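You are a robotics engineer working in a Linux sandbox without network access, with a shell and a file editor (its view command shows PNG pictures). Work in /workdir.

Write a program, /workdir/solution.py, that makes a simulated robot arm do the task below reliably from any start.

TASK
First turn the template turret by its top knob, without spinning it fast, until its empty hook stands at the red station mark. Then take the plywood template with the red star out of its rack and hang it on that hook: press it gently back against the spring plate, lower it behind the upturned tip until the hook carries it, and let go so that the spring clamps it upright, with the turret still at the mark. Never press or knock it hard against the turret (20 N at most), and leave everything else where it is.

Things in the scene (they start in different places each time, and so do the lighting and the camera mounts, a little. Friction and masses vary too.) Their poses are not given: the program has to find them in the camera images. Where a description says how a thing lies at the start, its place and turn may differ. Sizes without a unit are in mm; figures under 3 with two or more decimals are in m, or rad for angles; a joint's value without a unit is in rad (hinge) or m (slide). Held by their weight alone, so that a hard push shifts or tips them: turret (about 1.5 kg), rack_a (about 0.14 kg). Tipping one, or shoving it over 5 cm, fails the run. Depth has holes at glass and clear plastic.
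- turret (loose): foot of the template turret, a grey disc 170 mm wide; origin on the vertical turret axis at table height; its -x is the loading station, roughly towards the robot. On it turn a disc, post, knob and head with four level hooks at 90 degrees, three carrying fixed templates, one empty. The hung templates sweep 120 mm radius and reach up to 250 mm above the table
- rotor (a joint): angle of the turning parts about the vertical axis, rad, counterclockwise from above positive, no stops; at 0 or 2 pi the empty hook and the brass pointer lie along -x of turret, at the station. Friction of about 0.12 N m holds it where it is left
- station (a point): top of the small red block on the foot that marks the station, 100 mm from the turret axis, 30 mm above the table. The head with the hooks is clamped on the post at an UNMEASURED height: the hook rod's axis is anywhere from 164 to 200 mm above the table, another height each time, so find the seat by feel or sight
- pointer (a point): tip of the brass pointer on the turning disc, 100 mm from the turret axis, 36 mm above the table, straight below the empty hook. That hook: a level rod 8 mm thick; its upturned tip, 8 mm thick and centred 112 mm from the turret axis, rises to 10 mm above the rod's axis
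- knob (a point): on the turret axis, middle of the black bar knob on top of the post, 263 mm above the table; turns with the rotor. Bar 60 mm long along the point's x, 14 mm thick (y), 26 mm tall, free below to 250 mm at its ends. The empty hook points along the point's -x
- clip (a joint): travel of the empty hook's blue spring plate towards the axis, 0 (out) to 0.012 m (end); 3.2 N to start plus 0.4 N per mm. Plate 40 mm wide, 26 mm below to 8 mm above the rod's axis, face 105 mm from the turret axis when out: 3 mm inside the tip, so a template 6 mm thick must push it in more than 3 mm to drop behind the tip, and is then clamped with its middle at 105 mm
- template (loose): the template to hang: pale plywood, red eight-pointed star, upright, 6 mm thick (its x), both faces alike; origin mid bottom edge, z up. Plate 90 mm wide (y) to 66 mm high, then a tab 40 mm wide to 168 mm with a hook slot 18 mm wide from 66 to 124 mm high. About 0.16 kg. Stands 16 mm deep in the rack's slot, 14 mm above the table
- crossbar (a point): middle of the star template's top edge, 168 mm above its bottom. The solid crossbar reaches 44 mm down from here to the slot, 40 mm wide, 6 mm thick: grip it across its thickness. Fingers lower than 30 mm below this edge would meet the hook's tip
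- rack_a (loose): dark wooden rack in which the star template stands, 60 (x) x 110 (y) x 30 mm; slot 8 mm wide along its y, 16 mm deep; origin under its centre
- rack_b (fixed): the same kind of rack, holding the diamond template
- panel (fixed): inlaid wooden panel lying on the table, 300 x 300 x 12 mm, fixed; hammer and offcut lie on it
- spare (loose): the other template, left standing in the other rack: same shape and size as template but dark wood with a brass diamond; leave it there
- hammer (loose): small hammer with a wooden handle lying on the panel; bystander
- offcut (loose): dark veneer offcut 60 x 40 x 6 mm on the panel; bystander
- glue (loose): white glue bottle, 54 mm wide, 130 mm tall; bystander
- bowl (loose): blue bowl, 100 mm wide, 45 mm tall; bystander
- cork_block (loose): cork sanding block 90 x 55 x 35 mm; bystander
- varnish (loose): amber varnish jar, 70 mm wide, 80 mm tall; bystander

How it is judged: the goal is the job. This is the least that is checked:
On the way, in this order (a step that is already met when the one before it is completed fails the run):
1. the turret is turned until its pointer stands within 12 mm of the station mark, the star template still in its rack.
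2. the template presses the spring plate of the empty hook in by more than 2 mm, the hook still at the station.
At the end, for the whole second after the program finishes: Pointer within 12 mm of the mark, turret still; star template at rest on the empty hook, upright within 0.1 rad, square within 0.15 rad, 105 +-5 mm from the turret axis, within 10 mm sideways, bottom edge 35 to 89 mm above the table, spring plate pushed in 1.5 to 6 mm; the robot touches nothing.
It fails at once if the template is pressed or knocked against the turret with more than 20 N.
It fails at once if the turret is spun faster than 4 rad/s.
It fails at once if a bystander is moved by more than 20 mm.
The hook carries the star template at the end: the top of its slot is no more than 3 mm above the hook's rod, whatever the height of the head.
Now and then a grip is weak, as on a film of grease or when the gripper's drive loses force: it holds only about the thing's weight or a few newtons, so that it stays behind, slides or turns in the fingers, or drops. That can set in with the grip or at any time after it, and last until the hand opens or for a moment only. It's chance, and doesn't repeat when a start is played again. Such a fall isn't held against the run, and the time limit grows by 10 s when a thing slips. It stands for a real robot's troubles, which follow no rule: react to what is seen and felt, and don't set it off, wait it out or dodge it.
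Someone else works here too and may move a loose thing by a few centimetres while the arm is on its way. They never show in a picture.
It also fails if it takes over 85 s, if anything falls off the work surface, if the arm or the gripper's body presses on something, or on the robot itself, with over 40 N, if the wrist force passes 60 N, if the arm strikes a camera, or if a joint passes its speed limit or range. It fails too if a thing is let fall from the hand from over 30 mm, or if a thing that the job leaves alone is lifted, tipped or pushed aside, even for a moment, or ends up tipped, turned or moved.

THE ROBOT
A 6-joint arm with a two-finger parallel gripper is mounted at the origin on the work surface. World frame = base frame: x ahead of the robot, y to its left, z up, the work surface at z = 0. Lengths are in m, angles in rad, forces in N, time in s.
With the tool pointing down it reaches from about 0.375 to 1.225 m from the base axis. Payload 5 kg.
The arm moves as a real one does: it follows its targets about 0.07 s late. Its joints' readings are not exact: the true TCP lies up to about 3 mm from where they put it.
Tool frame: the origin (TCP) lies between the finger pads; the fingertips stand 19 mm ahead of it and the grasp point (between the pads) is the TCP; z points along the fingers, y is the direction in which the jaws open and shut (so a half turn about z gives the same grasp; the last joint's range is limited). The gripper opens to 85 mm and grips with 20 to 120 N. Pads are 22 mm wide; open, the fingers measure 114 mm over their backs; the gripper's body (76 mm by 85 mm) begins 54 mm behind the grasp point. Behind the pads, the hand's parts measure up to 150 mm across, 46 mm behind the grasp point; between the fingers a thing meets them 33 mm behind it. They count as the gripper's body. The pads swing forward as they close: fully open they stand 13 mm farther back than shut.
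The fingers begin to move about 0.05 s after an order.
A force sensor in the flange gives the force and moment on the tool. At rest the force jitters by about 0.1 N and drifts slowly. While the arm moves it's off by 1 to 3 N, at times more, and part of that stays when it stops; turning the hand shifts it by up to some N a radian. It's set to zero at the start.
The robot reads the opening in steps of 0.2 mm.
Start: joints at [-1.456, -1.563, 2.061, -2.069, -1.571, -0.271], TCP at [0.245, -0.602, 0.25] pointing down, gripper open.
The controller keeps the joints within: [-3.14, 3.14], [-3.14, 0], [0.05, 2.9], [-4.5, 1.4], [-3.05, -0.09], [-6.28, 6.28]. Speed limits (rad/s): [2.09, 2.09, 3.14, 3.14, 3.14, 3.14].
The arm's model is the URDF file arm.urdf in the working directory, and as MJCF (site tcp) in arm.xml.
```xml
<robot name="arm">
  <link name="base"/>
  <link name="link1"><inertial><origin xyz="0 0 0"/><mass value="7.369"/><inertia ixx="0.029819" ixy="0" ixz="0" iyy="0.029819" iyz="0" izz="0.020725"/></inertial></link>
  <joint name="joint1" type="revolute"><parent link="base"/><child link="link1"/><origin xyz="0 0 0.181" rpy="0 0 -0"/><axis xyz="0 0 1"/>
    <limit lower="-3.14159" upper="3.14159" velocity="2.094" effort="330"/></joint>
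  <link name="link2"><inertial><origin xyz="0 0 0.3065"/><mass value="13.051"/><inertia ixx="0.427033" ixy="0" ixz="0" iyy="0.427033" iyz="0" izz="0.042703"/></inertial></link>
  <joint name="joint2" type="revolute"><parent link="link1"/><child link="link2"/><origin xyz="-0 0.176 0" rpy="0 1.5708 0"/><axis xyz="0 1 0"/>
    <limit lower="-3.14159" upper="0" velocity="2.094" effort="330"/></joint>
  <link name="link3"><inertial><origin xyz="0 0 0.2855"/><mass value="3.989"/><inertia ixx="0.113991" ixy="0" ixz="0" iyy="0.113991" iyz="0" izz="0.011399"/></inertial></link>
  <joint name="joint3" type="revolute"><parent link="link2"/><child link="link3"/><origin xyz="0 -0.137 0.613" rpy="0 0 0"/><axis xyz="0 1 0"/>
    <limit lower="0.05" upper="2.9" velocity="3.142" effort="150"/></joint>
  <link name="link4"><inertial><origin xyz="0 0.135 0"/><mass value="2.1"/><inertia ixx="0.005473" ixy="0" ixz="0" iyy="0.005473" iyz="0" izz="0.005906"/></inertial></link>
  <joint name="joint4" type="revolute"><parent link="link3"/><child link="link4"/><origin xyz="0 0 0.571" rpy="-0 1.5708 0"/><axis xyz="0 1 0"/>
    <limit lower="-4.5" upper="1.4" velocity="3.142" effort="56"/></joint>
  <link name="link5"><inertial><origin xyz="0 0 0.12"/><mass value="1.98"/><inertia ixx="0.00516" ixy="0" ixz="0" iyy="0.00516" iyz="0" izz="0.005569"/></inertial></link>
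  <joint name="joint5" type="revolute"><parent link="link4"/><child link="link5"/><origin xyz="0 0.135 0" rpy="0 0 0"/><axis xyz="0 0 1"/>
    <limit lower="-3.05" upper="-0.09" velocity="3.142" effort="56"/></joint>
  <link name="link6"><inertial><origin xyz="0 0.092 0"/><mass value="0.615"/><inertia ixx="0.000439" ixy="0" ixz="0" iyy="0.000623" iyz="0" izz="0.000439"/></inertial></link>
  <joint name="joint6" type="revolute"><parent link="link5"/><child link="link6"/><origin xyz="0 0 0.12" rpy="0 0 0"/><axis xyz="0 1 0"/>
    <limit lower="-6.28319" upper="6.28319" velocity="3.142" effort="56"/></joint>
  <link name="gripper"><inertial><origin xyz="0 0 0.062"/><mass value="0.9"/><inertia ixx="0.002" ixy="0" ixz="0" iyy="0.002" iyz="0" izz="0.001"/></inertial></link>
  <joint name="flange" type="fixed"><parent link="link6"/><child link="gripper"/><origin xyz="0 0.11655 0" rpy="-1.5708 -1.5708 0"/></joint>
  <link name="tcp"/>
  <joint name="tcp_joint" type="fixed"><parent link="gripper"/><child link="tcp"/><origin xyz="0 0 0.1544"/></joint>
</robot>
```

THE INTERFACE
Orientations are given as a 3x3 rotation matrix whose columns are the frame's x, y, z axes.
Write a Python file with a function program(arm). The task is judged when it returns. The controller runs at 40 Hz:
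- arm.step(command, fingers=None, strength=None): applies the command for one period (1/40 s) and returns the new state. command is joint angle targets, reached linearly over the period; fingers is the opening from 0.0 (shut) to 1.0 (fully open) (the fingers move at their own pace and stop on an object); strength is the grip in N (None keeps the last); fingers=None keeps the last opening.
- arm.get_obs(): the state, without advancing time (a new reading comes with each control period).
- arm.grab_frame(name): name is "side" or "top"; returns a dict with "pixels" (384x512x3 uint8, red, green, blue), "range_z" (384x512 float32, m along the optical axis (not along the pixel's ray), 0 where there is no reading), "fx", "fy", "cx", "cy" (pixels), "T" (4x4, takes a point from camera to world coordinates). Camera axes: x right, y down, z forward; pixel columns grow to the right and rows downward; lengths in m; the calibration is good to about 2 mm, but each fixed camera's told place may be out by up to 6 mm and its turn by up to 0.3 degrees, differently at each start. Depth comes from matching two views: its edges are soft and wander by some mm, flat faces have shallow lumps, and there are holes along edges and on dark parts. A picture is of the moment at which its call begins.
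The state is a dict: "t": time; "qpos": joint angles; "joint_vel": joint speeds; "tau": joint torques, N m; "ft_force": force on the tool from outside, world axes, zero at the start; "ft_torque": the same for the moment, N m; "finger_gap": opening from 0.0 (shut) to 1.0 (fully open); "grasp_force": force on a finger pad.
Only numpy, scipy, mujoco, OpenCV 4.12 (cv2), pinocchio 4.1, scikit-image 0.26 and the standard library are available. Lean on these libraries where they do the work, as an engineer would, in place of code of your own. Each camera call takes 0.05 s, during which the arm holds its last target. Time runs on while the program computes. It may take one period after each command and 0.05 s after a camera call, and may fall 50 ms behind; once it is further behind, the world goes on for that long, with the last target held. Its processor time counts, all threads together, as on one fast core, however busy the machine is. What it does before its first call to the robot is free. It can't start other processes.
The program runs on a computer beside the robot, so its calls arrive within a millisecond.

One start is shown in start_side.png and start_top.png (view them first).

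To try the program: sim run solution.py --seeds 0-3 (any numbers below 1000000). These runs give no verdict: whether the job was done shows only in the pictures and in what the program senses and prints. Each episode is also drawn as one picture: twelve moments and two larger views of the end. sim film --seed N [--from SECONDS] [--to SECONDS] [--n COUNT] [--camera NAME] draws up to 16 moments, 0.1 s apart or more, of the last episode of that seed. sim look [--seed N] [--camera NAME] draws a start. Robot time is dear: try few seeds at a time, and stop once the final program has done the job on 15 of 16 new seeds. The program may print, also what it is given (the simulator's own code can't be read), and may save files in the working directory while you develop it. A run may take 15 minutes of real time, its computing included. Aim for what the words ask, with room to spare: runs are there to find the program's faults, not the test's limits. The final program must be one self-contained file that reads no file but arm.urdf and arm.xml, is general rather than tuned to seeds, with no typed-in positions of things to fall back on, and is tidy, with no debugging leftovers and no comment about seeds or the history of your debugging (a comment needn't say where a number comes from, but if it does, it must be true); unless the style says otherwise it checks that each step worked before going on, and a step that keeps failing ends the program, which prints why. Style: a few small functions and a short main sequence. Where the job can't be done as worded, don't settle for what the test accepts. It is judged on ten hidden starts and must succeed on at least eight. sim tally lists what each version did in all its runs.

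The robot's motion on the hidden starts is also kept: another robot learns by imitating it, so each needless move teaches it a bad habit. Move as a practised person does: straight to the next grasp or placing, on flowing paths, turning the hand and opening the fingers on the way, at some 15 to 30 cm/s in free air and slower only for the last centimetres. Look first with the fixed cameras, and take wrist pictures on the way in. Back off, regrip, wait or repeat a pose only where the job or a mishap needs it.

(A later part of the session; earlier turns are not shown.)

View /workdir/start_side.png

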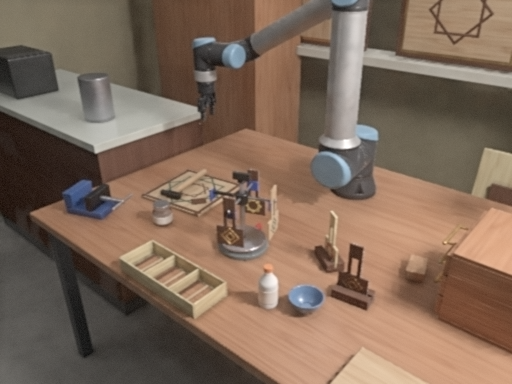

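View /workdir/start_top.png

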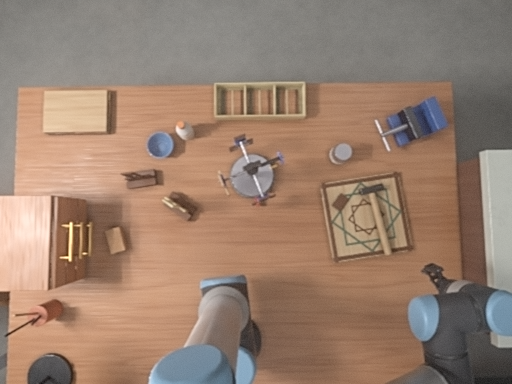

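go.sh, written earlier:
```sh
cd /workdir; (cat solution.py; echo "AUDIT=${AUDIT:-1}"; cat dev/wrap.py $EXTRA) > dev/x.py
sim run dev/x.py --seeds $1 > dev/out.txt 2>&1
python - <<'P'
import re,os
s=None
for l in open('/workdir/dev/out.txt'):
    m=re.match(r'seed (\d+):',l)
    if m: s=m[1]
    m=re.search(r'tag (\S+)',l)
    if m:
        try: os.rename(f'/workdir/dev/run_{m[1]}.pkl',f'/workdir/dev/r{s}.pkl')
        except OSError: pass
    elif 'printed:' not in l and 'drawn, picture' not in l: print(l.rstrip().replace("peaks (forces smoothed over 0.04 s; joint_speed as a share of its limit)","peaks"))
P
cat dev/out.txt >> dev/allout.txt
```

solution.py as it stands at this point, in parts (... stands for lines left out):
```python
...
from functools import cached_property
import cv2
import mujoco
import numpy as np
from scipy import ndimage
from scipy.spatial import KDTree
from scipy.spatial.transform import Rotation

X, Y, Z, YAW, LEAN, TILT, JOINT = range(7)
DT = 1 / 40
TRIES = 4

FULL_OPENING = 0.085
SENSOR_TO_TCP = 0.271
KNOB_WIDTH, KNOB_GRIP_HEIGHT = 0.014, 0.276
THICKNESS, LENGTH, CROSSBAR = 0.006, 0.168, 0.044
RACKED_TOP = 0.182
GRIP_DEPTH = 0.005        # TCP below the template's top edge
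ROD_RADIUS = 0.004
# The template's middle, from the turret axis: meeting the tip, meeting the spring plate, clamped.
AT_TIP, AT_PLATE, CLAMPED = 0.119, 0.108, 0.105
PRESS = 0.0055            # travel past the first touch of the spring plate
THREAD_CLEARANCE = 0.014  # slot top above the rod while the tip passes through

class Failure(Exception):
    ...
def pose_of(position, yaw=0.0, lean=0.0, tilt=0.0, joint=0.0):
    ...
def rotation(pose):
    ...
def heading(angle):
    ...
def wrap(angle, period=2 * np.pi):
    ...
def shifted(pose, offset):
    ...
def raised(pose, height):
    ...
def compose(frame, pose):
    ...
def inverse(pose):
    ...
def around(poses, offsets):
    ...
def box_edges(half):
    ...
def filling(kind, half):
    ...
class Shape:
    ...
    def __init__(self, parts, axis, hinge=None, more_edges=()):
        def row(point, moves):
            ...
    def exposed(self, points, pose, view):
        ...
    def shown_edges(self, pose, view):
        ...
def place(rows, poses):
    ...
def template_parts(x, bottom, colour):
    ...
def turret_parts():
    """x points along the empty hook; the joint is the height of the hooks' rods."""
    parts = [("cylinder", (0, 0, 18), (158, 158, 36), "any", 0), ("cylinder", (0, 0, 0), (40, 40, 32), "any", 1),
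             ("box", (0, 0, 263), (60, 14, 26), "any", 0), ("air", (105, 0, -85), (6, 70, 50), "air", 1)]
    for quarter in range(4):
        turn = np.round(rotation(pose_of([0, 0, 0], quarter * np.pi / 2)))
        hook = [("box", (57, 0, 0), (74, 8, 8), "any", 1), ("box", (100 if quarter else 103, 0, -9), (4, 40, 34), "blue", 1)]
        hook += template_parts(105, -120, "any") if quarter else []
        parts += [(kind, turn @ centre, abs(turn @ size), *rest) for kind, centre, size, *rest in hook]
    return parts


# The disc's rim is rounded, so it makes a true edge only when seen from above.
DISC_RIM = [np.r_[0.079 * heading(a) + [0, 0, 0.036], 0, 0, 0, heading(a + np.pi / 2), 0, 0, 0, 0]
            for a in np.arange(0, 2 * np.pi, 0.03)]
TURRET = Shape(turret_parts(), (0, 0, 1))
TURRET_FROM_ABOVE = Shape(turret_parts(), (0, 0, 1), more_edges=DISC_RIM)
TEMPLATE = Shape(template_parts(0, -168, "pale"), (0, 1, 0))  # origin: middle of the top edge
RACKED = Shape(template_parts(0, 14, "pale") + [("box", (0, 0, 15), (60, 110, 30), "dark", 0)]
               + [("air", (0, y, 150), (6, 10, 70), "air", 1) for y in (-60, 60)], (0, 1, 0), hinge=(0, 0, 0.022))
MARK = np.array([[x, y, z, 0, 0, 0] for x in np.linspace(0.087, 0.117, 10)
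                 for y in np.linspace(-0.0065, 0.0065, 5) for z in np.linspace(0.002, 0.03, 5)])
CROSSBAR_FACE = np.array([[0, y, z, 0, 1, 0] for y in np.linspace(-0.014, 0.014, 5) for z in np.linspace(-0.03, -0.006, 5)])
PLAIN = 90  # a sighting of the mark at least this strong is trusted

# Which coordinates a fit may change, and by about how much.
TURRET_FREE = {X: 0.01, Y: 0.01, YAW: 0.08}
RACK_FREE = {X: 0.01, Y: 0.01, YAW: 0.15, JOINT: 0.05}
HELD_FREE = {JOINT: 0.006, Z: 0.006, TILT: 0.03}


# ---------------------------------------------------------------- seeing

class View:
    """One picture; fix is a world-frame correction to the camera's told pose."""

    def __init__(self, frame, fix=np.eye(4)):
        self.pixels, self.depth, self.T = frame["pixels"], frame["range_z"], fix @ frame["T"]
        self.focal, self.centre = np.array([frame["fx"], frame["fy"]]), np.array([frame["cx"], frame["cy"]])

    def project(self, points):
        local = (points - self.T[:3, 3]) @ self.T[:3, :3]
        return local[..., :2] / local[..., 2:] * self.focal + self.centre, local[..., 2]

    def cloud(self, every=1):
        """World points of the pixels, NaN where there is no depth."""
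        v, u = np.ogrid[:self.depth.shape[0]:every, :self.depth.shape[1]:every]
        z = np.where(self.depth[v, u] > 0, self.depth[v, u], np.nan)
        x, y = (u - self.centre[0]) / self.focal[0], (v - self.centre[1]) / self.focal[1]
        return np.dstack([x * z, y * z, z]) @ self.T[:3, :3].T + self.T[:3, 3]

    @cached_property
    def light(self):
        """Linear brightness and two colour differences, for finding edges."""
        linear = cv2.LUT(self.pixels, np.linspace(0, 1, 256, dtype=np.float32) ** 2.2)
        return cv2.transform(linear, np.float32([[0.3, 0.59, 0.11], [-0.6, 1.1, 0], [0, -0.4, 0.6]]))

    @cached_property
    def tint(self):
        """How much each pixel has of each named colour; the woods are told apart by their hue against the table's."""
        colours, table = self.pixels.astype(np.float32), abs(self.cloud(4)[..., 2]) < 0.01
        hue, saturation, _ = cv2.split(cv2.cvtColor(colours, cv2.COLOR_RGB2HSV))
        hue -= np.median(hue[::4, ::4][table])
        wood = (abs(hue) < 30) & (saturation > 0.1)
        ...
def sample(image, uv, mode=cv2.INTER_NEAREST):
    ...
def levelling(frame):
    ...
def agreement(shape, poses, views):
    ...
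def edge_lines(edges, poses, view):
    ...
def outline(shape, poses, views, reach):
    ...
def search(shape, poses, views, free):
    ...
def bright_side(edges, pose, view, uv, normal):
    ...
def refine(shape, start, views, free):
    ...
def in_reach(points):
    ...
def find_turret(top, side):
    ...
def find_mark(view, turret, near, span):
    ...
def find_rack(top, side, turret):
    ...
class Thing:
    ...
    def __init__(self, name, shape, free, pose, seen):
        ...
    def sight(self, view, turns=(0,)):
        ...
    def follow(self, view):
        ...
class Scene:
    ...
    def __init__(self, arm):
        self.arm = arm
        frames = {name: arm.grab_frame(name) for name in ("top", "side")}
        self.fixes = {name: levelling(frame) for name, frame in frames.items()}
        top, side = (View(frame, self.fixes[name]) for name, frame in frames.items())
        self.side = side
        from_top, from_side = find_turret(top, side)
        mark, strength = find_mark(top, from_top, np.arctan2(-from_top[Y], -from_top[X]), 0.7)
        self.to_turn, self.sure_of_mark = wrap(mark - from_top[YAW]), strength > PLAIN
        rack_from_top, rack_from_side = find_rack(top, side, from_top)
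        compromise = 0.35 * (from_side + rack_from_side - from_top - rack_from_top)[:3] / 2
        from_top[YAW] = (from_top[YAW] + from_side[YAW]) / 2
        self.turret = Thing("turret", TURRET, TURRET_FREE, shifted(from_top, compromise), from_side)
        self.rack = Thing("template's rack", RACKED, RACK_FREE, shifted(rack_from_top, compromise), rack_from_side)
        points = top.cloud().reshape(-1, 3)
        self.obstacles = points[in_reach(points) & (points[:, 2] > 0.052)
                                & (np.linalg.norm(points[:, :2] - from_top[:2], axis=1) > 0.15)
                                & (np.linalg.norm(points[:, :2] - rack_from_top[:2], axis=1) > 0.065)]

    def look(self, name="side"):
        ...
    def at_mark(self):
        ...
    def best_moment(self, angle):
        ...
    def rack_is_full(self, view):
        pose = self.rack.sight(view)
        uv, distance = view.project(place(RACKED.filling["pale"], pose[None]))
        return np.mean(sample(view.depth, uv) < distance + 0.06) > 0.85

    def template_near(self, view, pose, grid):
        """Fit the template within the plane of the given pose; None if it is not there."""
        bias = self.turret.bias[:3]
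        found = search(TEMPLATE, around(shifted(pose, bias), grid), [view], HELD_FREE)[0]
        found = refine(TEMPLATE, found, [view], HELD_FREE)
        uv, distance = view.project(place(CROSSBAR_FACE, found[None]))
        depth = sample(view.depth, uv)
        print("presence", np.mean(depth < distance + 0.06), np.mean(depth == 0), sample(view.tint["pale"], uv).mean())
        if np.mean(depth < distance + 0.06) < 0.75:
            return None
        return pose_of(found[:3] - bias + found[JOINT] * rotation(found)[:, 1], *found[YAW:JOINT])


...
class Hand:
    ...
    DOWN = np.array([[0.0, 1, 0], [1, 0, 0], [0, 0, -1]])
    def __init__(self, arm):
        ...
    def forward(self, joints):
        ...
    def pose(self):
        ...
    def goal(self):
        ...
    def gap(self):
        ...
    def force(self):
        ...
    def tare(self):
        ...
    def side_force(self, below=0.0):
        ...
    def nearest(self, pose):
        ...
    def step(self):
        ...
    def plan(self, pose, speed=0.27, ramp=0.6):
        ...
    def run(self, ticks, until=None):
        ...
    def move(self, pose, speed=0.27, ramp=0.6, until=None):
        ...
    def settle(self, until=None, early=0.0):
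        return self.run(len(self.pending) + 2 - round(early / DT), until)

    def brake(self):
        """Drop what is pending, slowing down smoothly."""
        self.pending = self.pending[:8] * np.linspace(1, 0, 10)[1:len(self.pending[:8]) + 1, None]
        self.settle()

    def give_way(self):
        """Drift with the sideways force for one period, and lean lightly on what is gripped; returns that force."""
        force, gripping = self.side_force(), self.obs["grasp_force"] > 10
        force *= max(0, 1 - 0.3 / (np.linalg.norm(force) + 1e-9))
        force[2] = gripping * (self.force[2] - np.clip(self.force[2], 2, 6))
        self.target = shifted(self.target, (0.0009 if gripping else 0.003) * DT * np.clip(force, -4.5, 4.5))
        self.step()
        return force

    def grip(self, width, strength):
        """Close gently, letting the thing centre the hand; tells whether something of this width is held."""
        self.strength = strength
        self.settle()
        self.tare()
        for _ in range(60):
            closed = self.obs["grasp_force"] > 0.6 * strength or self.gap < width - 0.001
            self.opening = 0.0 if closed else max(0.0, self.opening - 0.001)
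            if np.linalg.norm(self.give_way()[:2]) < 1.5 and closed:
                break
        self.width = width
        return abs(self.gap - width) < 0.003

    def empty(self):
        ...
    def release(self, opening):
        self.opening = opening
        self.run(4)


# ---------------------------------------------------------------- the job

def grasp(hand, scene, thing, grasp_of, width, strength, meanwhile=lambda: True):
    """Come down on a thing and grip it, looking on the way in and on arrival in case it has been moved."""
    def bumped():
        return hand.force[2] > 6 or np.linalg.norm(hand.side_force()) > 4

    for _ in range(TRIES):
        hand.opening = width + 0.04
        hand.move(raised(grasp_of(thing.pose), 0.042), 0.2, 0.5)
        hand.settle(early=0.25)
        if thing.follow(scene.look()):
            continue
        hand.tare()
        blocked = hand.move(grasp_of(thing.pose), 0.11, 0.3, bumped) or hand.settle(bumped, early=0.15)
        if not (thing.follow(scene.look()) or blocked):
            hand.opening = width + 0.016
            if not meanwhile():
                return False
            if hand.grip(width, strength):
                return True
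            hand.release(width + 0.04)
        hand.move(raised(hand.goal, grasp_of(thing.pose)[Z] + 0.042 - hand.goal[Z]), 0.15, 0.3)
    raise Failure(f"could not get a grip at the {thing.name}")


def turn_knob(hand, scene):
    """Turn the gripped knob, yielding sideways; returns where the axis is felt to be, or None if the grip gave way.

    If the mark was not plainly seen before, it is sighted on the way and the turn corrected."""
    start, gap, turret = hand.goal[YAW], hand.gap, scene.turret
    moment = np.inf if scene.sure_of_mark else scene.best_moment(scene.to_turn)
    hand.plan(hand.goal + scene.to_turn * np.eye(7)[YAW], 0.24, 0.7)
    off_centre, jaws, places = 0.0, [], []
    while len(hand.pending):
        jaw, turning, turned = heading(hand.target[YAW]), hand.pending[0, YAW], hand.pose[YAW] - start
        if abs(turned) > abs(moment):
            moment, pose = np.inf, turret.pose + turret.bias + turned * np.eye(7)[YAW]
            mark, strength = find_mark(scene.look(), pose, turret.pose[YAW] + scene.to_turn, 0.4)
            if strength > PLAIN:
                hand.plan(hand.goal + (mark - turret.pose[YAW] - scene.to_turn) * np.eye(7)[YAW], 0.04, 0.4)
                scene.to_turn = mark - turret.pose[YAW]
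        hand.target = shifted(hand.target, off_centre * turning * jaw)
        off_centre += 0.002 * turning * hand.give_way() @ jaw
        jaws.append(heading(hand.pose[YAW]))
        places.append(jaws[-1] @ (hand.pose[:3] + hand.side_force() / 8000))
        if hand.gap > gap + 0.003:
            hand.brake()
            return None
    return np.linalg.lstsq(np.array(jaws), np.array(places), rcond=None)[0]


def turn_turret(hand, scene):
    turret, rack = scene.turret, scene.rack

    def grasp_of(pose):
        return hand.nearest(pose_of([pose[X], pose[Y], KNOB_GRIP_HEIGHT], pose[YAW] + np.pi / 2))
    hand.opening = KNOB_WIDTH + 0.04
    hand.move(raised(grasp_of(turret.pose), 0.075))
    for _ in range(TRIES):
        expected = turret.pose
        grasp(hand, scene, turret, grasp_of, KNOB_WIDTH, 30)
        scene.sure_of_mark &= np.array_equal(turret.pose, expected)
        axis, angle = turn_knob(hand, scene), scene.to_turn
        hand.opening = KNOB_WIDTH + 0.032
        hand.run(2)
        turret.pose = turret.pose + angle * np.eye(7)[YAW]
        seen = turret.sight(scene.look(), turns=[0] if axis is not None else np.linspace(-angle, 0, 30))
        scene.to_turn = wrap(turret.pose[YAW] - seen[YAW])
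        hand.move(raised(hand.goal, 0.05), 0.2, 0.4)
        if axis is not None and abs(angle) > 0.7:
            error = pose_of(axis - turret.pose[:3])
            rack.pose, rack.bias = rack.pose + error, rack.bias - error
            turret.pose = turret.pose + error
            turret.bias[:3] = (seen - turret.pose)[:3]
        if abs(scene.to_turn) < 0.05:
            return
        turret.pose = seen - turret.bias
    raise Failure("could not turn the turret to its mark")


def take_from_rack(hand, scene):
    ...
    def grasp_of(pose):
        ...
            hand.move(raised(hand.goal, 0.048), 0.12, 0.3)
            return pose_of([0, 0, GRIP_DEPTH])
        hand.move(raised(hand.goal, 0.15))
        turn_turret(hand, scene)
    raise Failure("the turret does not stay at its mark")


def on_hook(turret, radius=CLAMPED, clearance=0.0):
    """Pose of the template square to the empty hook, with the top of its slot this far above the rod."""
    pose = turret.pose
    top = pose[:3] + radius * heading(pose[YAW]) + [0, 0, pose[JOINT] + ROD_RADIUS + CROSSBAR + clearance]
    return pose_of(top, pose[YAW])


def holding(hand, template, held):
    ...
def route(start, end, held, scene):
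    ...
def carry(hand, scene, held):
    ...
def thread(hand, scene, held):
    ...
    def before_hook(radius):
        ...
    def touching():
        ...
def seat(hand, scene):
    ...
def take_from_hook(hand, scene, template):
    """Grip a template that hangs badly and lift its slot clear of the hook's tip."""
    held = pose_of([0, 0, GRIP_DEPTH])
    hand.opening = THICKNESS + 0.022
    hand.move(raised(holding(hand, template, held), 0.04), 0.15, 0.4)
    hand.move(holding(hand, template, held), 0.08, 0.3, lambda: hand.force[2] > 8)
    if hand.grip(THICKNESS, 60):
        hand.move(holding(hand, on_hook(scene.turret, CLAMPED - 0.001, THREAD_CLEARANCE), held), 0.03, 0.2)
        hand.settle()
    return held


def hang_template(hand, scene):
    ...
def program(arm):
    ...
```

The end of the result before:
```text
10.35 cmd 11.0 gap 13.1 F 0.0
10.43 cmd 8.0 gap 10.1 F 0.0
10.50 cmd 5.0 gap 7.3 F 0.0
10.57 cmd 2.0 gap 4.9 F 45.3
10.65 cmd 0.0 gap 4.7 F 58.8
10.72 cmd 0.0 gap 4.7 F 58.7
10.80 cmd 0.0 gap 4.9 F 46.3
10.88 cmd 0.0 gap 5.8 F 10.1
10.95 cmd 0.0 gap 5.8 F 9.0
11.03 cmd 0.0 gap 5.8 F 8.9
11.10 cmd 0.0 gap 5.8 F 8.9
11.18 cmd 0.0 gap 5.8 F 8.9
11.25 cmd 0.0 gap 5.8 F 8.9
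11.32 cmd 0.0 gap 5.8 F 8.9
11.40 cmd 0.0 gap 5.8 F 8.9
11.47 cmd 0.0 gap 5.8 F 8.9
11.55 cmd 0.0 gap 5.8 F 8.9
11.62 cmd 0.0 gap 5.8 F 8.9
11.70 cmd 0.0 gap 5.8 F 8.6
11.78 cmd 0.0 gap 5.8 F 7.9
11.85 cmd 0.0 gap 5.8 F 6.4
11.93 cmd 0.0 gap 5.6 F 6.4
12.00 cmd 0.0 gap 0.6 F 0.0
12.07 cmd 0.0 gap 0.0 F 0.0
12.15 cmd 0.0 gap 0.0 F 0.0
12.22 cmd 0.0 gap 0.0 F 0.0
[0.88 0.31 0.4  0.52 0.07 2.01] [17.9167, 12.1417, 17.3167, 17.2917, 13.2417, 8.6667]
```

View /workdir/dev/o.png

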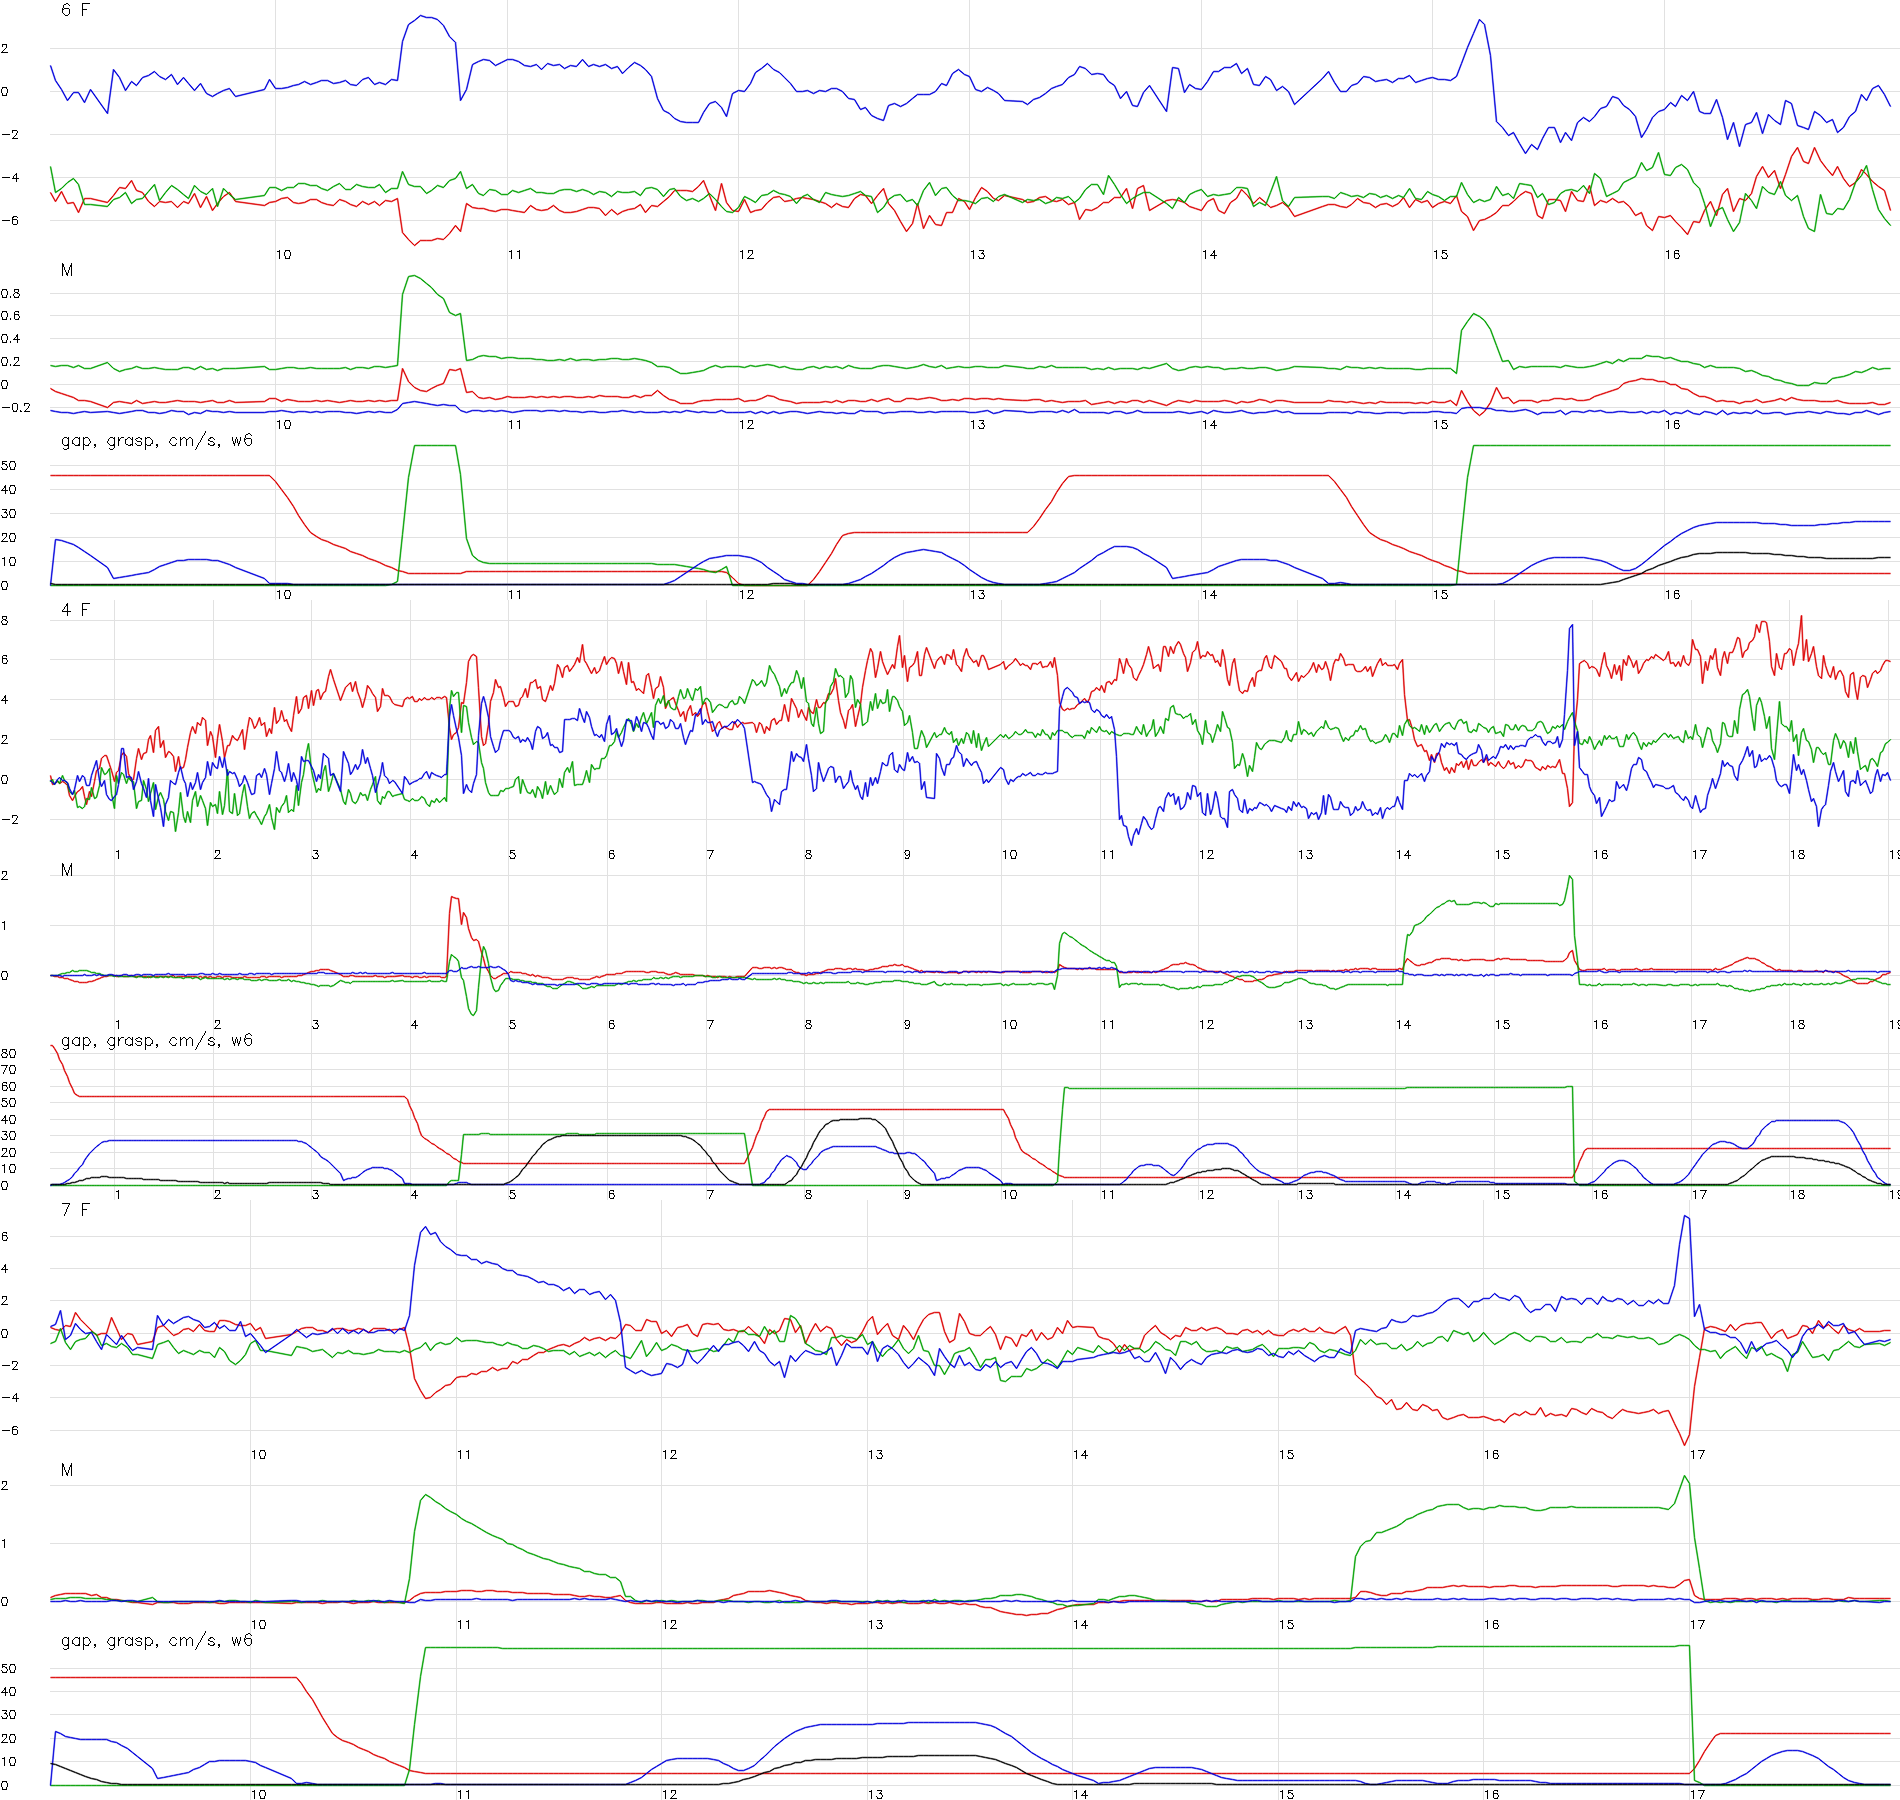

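```bash
cd /workdir; python - <<'E'
s=open('solution.py').read()
def rep(a,b):
    global s
    assert a in s,a
    s=s.replace(a,b)
rep("GRIP_DEPTH = 0.005 ","GRIP_DEPTH = 0.007 ")
rep('''        uv, distance = view.project(place(CROSSBAR_FACE, found[None]))
        depth = sample(view.depth, uv)
        print("presence", np.mean(depth < distance + 0.06), np.mean(depth == 0), sample(view.tint["pale"], uv).mean())
        if np.mean(depth < distance + 0.06) < 0.75:
''','''        if not view.shows(place(CROSSBAR_FACE, found)):
''')
rep('''        pose = self.rack.sight(view)
        uv, distance = view.project(place(RACKED.filling["pale"], pose[None]))
        return np.mean(sample(view.depth, uv) < distance + 0.06) > 0.85
''','''        return view.shows(place(RACKED.filling["pale"], self.rack.sight(view)))
''')
rep('''    @cached_property
    def light''','''    def shows(self, points):
        """Whether the camera finds a surface at these points more often than it sees through them."""
        uv, distance = self.project(points[None])
        depth = sample(self.depth, uv)
        return (abs(depth - distance) < 0.06).sum() > (depth > distance + 0.06).sum()

    @cached_property
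    def light''')
rep('''        compromise = 0.35''','''        # From above, shadows blur the rack's ends; the side camera places it better along its slot.
        slot, across = rotation(rack_from_top)[:, 1], side.T[:3, 0]
        discord = (rack_from_side - rack_from_top - from_side + from_top)[:3] @ across
        rack_from_top[:3] += slot * discord * (slot @ across) / ((slot @ across) ** 2 + 0.15)
        compromise = 0.35''')
a=s.index('    def give_way'); b=s.index('    def empty')
s=s[:a]+'''    def give_way(self, softness):
        """Drift with the sideways force for one period, and lean lightly on what is gripped; returns that force."""
        force = self.side_force()
        force *= softness * max(0, 1 - 0.3 / (np.linalg.norm(force) + 1e-9))
        ...

'''+s[b:] if 0 else s
rep('''    def give_way(self):''','''    def give_way(self, softness=0.0009):''')
rep("(0.0009 if gripping else 0.003) * DT * np.clip(force, -4.5, 4.5))","DT * np.clip(force, -4.5, 4.5) * [softness, softness, 0.0009])")
a=s.index('    def grip(self'); b=s.index('    def empty')
s=s[:a]+'''    def grip(self, width, strength, softness):
        """Close gently, letting the thing centre the hand; tells whether something of this width is held firmly."""
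        self.width, self.strength = width, strength
        self.settle()
        self.tare()
        while self.obs["grasp_force"] < 10 and self.opening > 0:
            self.opening = max(0.0, self.opening - 0.001)
            self.give_way(0.003)
        self.opening = 0.0
        for tick in range(40):
            if np.linalg.norm(self.give_way(softness)[:2]) < 1.5 and tick > 2:
                break
        return abs(self.gap - width) < 0.003 and not self.weak()

    def weak(self):
        return self.obs["grasp_force"] < 0.4 * self.strength

'''+s[b:]
a=s.index('def grasp(hand'); b=s.index('def turn_knob')
s=s[:a]+'''def come_down(hand, scene, thing, grasp_of):
    """Lower the open fingers around a thing, looking on the way in and on arrival in case it has been moved."""
    def bumped():
        return hand.force[2] > 8 or np.linalg.norm(hand.side_force()) > 4

    for _ in range(TRIES):
        pose = grasp_of(thing.pose)
        hand.tare()
        hand.plan(pose, 0.1, 0.4)
        while hand.target[Z] > pose[Z] + 0.05:
            hand.step()
        if thing.follow(scene.look()):
            hand.brake()
        elif not (hand.settle(bumped, early=0.15) | thing.follow(scene.look())):
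            return
        hand.move(raised(hand.goal, pose[Z] + 0.055 - hand.goal[Z]), 0.15, 0.3)
        hand.move(raised(grasp_of(thing.pose), 0.06), 0.15, 0.4)
    raise Failure(f"could not get the fingers around the {thing.name}")


def close_on(hand, width, strength, softness):
    """Grip, and grip afresh if the grip is weak; tells whether it holds."""
    for _ in range(2):
        hand.opening = width + 0.016
        if hand.grip(width, strength, softness):
            return True
        hand.release(width + 0.016)
    return False


'''+s[b:]
rep('''        expected = turret.pose
        grasp(hand, scene, turret, grasp_of, KNOB_WIDTH, 30)
        scene.sure_of_mark &= np.array_equal(turret.pose, expected)
        axis, angle = turn_knob(hand, scene), scene.to_turn
        hand.opening = KNOB_WIDTH + 0.032
''','''        expected = turret.pose
        come_down(hand, scene, turret, grasp_of)
        scene.sure_of_mark &= np.array_equal(turret.pose, expected)
        axis = turn_knob(hand, scene) if close_on(hand, KNOB_WIDTH, 30, 0.0009) else None
        angle, hand.opening = scene.to_turn, APPROACH_OPENING
''')
rep("    hand.opening = KNOB_WIDTH + 0.04\n","    hand.opening = APPROACH_OPENING\n")
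rep("FULL_OPENING = 0.085\n","FULL_OPENING, APPROACH_OPENING = 0.085, 0.05\n")
rep("        hand.move(raised(hand.goal, 0.05), 0.2, 0.4)\n","        hand.move(raised(hand.goal, 0.055), 0.2, 0.4)\n")
a=s.index('    for _ in range(TRIES):\n        if np.linalg.norm((hand.goal - scene.rack'); b=s.index('def on_hook')
s=s[:a]+'''    for _ in range(TRIES):
        hand.opening = APPROACH_OPENING
        if np.linalg.norm((hand.goal - scene.rack.pose)[:2]) > 0.05:
            hand.move(raised(grasp_of(scene.rack.pose), 0.12))
        hand.move(raised(grasp_of(scene.rack.pose), 0.075), 0.2, 0.4)
        come_down(hand, scene, scene.rack, grasp_of)
        hand.opening = THICKNESS + 0.016
        if not scene.at_mark():
            hand.move(raised(hand.goal, 0.16))
            turn_turret(hand, scene)
        elif close_on(hand, THICKNESS, 60, 0.002):
            hand.move(raised(hand.goal, 0.048), 0.12, 0.3)
            return pose_of([0, 0, GRIP_DEPTH])
    raise Failure("could not take the template from its rack")


'''+s[b:]
rep("    if hand.grip(THICKNESS, 60):","    if close_on(hand, THICKNESS, 60, 0.002):")
open('solution.py','w').write(s)
w=open('dev/wrap.py').read()
w=w.replace("    finally:","""    finally:
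        g=np.array([(o['t'],o['grasp_force'],o['finger_gap']*85) for o,q,f in arm.log if f==0]);k=[i for i in range(6,len(g)) if g[i,0]-g[i-6,0]<.3 and g[i-1,1]-g[i,1]>1.5]
        if k: print('force drops',[tuple(g[i].round(1).tolist()) for i in k[:8]])
       """)
open('dev/wrap.py','w').write(w)
E
bash dev/go.sh 9-20 | grep -v "route\|axis-est\|audit\|END" ;python dev/audit.py $(seq 9 20)
```

```text
seed 9: ran (20.78 s, 0.18 s of it while the program computed)
  peaks: {'wrist_N': 8.95, 'joint_speed': 0.48}
     0.00 mark 3.320 (near 2.860) 229
    turret [ 640.8 -189.2 1004.1  201.6] bias [ 3.5 -2.7  4.4  0. ] turn 2.32 rack [ 602.3  262.9 -396.9    1.8] bias [ -7.6 -10.9  -1.    1.1]
     4.46 grip True gap 13.1 F 31
     6.73 sight turret [-0.8 -0.7 21.5  0. ]
    10.08 mark 3.269 (near 3.329) 129
    10.08 at_mark True -6.0 mm
    11.03 grip True gap 4.7 F 59
    13.93 template_near [ -6.9   7.7 -63.6]
    15.31 thread True radius 107.4
    16.46 seat True dz 3.0 [-6.8  0.7  7.7]
    17.36 sight turret [-0.4 -0.7 21.1  0. ]
    17.36 template_near [ -4.1  -1.4 -26.9]
seed 10: ran (20.62 s, 0.17 s of it while the program computed)
  peaks: {'wrist_N': 8.76, 'joint_speed': 0.49}
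     0.00 mark 3.027 (near 3.027) 20
    turret [ 598.3  -65.6 6106.7  173.9] bias [5.4 8.  2.8 0. ] turn -3.08 rack [565.  212.9 261.3  22.8] bias [ -0.5   2.7   7.4 -11. ]
     4.80 grip True gap 13.1 F 31
     6.80 mark 2.970 (near 3.030) 216
    10.32 mark 3.047 (near 2.987) 8
    10.32 at_mark True 0.0 mm
    11.15 grip True gap 4.7 F 59
    13.22 template_near [-0.6  6.3  6.2]
    14.55 thread True radius 107.9
    15.93 seat True dz 1.3 [-6.2  1.6  6.3]
    16.82 template_near [  1.1   0.8 -21. ]
seed 11: ran (19.87 s, 0.14 s of it while the program computed)
  peaks: {'wrist_N': 9.17, 'joint_speed': 0.47}
     0.00 mark 2.944 (near 3.104) 100
    turret [ 707.   -28.6 4531.9  196.2] bias [ 2.8 -6.5  9.6  0. ] turn -1.58 rack [496.5 183.5 316.   17.3] bias [  8.6  -1.4 -19.1 -19.1]
     5.07 grip True gap 13.1 F 31
     6.87 sight turret [ 1.6 -0.2 -4.6  0. ]
     9.62 mark 2.929 (near 2.969) 112
     9.62 at_mark True -4.0 mm
    10.44 grip True gap 4.7 F 59
    12.12 template_near [ 3.  -1.5  5.6]
    13.44 thread True radius 107.6
    15.07 seat True dz -0.4 [-7.3  1.5  6.5]
    15.97 template_near [  0.3   0.4 -27.8]
seed 12: ran (20.81 s, 0.16 s of it while the program computed)
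  peaks: {'wrist_N': 10.46, 'joint_speed': 0.47}
     0.00 mark 2.999 (near 2.979) 249
    turret [ 600.   -96.9 5442.9  176.5] bias [ 9.   2.9 16.2  0. ] turn -2.43 rack [683.2 223.5 331.   14.8] bias [  6.2   1.1 -29.3 -30.2]
     4.46 grip True gap 13.1 F 30
     9.68 mark 2.917 (near 3.017) 48
     9.68 at_mark True -0.0 mm
    10.51 grip True gap 4.7 F 59
    13.01 template_near [-2.3  2.1 19.7]
    14.33 thread True radius 107.6
    16.21 seat True dz -2.1 [-7.2  2.4  8.9]
    17.11 template_near [-2.6 -1.1 -7.2]
seed 13: ran (37.24 s, 0.19 s of it while the program computed)
  peaks: {'wrist_N': 9.9, 'joint_speed': 0.49}; upsets: ['turret was moved 32 mm at 3.5 s']
     0.00 mark 3.053 (near 2.893) 103
    turret [ 681.9 -174.6 4347.4  200.6] bias [ 2.2 -1.9  3.6  0. ] turn -1.29 rack [438.1 127.8 216.6  -5.5] bias [-0.3 -3.3 15.9 -5. ]
     3.62 sight turret [-17.7 -26.9  -3.2   0. ]
     5.99 grip True gap 13.1 F 32
     6.74 mark 3.033 (near 3.053) 317
    10.79 mark 3.014 (near 3.054) 178
    10.79 at_mark True -4.0 mm
    11.84 grip True gap 4.7 F 59
    14.04 template_near [-0.7  0.6 25.5]
    15.37 thread True radius 107.5
    17.22 seat True dz -2.0 [-6.8  2.   6.4]
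    18.12 template_near [   1.2   -1.5 -108.6]
    19.67 grip True gap 4.7 F 59
    21.29 sight turret [ -0.1   0.9 -20.3   0. ]
    21.29 template_near [ 3.7 -8.9 82.5]
    22.64 thread True radius 107.6
    25.12 seat False dz -6.3 [-5.7 -0.6  4. ]
    26.02 template_near [   2.5    2.6 -163.7]
    27.72 grip True gap 4.7 F 60
    29.62 sight turret [ -1.4   1.7 -55.6   0. ]
    29.62 template_near [  2.6   0.7 170.9]
    31.02 thread True radius 106.1
    32.79 seat True dz -1.4 [-6.5  3.2  8.2]
    33.69 template_near [  3.   -1.8 -75.9]
seed 14: ran (38.23 s, 0.25 s of it while the program computed)
  peaks: {'wrist_N': 10.58, 'joint_speed': 0.48}
     0.00 mark 3.345 (near 2.905) 293
    turret [ 597.9 -146.6  736.1  179.9] bias [ 0.9 -6.7  6.8  0. ] turn 2.62 rack [ 657.1  283.2 -365.8  -11.6] bias [ 4.5 -4.6 11.8 20.7]
     4.36 grip True gap 13.1 F 32
     6.83 sight turret [ 1.6 -0.1 19.2  0. ]
    10.13 mark 3.250 (near 3.350) 97
    10.13 at_mark False -10.0 mm
    14.31 grip True gap 13.1 F 30
    18.41 mark 3.273 (near 3.253) 35
    18.41 at_mark True 0.0 mm
    19.33 grip True gap 4.7 F 59
    22.28 sight turret [ 0.7  1.3 22.7  0. ]
    22.28 template_near [ -2.7  -3.4 -13.5]
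    23.61 thread True radius 107.5
    25.13 seat True dz 0.4 [-6.3  0.3  7.1]
    26.03 sight turret [ 0.7  0.4 28.4  0. ]
    26.03 template_near [ -4.9  -0.6 146.1]
    27.63 grip True gap 4.9 F 60
    29.46 sight turret [-33.1   9.6  21.4   0. ]
    29.46 template_near [  6.2  -8.3 -23.8]
    30.18 sight turret [-30.1  -4.3   8.9   0. ]
    30.18 template_near [  4.2 -11.5 -50.3]
    30.91 template_near [-5.3  2.3 84.6]
    32.13 thread True radius 109.8
    33.88 seat True dz -1.1 [-6.1 -0.7  7. ]
    34.78 template_near [-2.9  0.3  2.6]
    force drops [(27.8, 29.7, 5.4), (27.8, 19.0, 5.6), (27.8, 17.0, 5.6), (29.1, 16.1, 5.8)]
seed 15: ran (21.97 s, 0.19 s of it while the program computed)
  peaks: {'wrist_N': 10.52, 'joint_speed': 0.48}
     0.00 mark 2.944 (near 3.124) 18
    turret [613.5  -9.1  23.4 170.6] bias [-2.1  2.8  0.5  0. ] turn 2.92 rack [561.7 392.1 645.   11.9] bias [ -0.8   4.1 -25.6 -13.1]
     4.79 grip True gap 13.1 F 30
     6.79 mark 2.944 (near 2.944) 312
    10.69 mark 2.970 (near 2.950) 66
    10.69 at_mark True 2.0 mm
    11.52 grip True gap 4.7 F 59
    14.02 template_near [-1.4 -0.1 45.6]
    15.34 thread True radius 107.8
    17.14 seat True dz -1.6 [-6.7  1.8  8.5]
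    18.04 template_near [-3.1 -1.  25.9]
seed 16: ran (23.61 s, 0.16 s of it while the program computed)
  peaks: {'wrist_N': 8.83, 'joint_speed': 0.48}; upsets: ['turret was moved 20 mm at 3.4 s']
     0.00 mark 3.090 (near 2.870) 241
    turret [ 549.9 -153.5  396.   170.1] bias [12.   0.6  4.4  0. ] turn 2.70 rack [ 612.   353.  -190.    13.8] bias [ 2.4 -6.1  6.2 -9.1]
     3.41 sight turret [19.4 -4.  -7.   0. ]
     5.88 grip True gap 13.1 F 31
     7.58 mark 3.087 (near 3.087) 225
    12.03 mark 3.017 (near 3.077) 38
    12.03 at_mark True -0.0 mm
    13.03 grip True gap 4.7 F 59
    16.08 template_near [-2.9  4.   9.7]
    17.41 thread True radius 107.6
    19.16 seat True dz -1.3 [-7.5  1.   7. ]
    20.06 template_near [-4.1 -1.8  9.1]
seed 17: ran (21.04 s, 0.14 s of it while the program computed)
  peaks: {'wrist_N': 9.72, 'joint_speed': 0.47}
     0.00 mark 3.106 (near 2.926) 212
    turret [ 630.5 -138.4 4974.5  181.9] bias [8.9 2.7 7.3 0. ] turn -1.86 rack [ 527.2  321.7 -120.4  -69.3] bias [  -4.    -6.1 -134.4   59.9]
     4.49 grip True gap 13.1 F 31
     6.47 sight turret [ 2.8  0.3 -9.8  0. ]
     9.92 mark 3.079 (near 3.119) 121
     9.92 at_mark True -4.0 mm
    10.97 grip True gap 4.7 F 58
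    13.72 template_near [ 3.8  4.8 -9.8]
    15.07 thread True radius 107.4
    16.52 seat True dz 0.8 [-6.3  1.5  6. ]
    17.42 template_near [-0.7 -0.2 -2.8]
seed 18: ran (19.75 s, 0.17 s of it while the program computed)
  peaks: {'wrist_N': 9.21, 'joint_speed': 0.48}
     0.00 mark 2.948 (near 2.888) 192
    turret [ 574.8 -146.9 1725.7  184.1] bias [ 0.6  3.6 -3.2  0. ] turn 1.22 rack [ 523.9  239.8 -145.4   -2.7] bias [  1.5   4.5 -23.8  -2.8]
     4.28 grip True gap 13.1 F 30
     8.97 mark 2.889 (near 2.949) 69
     8.97 at_mark True -6.0 mm
     9.93 grip True gap 4.7 F 59
    12.32 template_near [ -1.1  -0.9 -25.6]
    13.65 thread True radius 107.5
    15.32 seat True dz -0.8 [-6.7  1.8  6.8]
    16.23 template_near [ -0.4  -1.  -14.1]
seed 19: ran (21.27 s, 0.22 s of it while the program computed)
  peaks: {'wrist_N': 9.29, 'joint_speed': 0.61}
     0.00 mark 2.943 (near 2.883) 180
    turret [ 618.7 -165.6 5224.7  189.7] bias [ 1.5 -4.5  1.3  0. ] turn -2.28 rack [617.2 307.6  75.   12.3] bias [ 3.3 -3.6 -8.3 -6.9]
     4.59 grip True gap 13.1 F 31
     6.84 sight turret [ 1.6  1.3 -4.6  0. ]
    10.27 mark 2.932 (near 2.952) 44
    10.27 at_mark True -0.0 mm
    11.09 grip True gap 4.7 F 59
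    14.32 template_near [-1.9  2.3 -0.7]
    15.64 thread True radius 107.6
    16.87 seat True dz 2.4 [-7.3  2.3  6.9]
    17.77 template_near [  2.2   0.2 -42.7]
seed 20: ran (21.88 s, 0.16 s of it while the program computed)
  peaks: {'wrist_N': 9.5, 'joint_speed': 0.48}; upsets: ['turret was moved 26 mm at 3.8 s']
     0.00 mark 3.190 (near 3.110) 139
    turret [ 580.5  -17.5 5858.5  171.3] bias [11.9  3.8  5.8  0. ] turn -2.66 rack [ 423.1  162.3 -142.4  -11.5] bias [ 3.3 -2.1 11.8  7.4]
     3.88 sight turret [-19.5  16.    0.4   0. ]
     6.41 grip True gap 13.1 F 31
     8.28 mark 3.157 (near 3.197) 240
    10.81 sight template's rack [ -0.1  -0.4 -28.5  -5.8]
    11.46 sight template's rack [  0.1  -0.  -28.5  -3.1]
    11.46 mark 3.511 (near 3.171) 10
    11.46 at_mark True 0.0 mm
    12.28 grip True gap 4.7 F 59
    13.93 template_near [-2.1  2.6 14.6]
    15.26 thread True radius 107.6
    17.13 seat True dz -2.2 [-6.8  0.8  7.7]
    18.03 template_near [-2.5 -1.6 76.2]
12 run
9 score 0.70 radial 103.2 lateral -6.9 gap above rod -0.4 tilt -0.048 mark off -2.0 mm (strength 79)
10 score 0.24 radial 105.0 lateral -1.4 gap above rod 1.0 tilt -0.002 mark off 4.0 mm (strength 11)
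11 score 0.38 radial 105.5 lateral -1.4 gap above rod 0.5 tilt -0.007 mark off -4.0 mm (strength 94)
12 score 0.66 radial 104.0 lateral -3.8 gap above rod -1.0 tilt -0.010 mark off -4.0 mm (strength 39)
13 score 0.27 radial 103.9 lateral -4.3 gap above rod 0.0 tilt -0.015 mark off 0.0 mm (strength 121)
14 score 0.39 radial 105.7 lateral -0.5 gap above rod 0.2 tilt 0.002 mark off -16.0 mm (strength 9)
15 score 0.24 radial 104.0 lateral -3.3 gap above rod 0.1 tilt 0.027 mark off 0.0 mm (strength 37)
16 score 0.23 radial 104.9 lateral -4.2 gap above rod -1.5 tilt 0.007 mark off 70.0 mm (strength 36)
17 score 0.38 radial 106.1 lateral 0.9 gap above rod -1.1 tilt -0.004 mark off -4.0 mm (strength 51)
18 score 0.16 radial 104.4 lateral -2.6 gap above rod 0.0 tilt 0.014 mark off 2.0 mm (strength 41)
19 score 0.72 radial 105.0 lateral -1.5 gap above rod 0.9 tilt -0.015 mark off 0.0 mm (strength 44)
20 score 0.41 radial 105.0 lateral -1.8 gap above rod -1.4 tilt 0.012 mark off 36.0 mm (strength 12)
```

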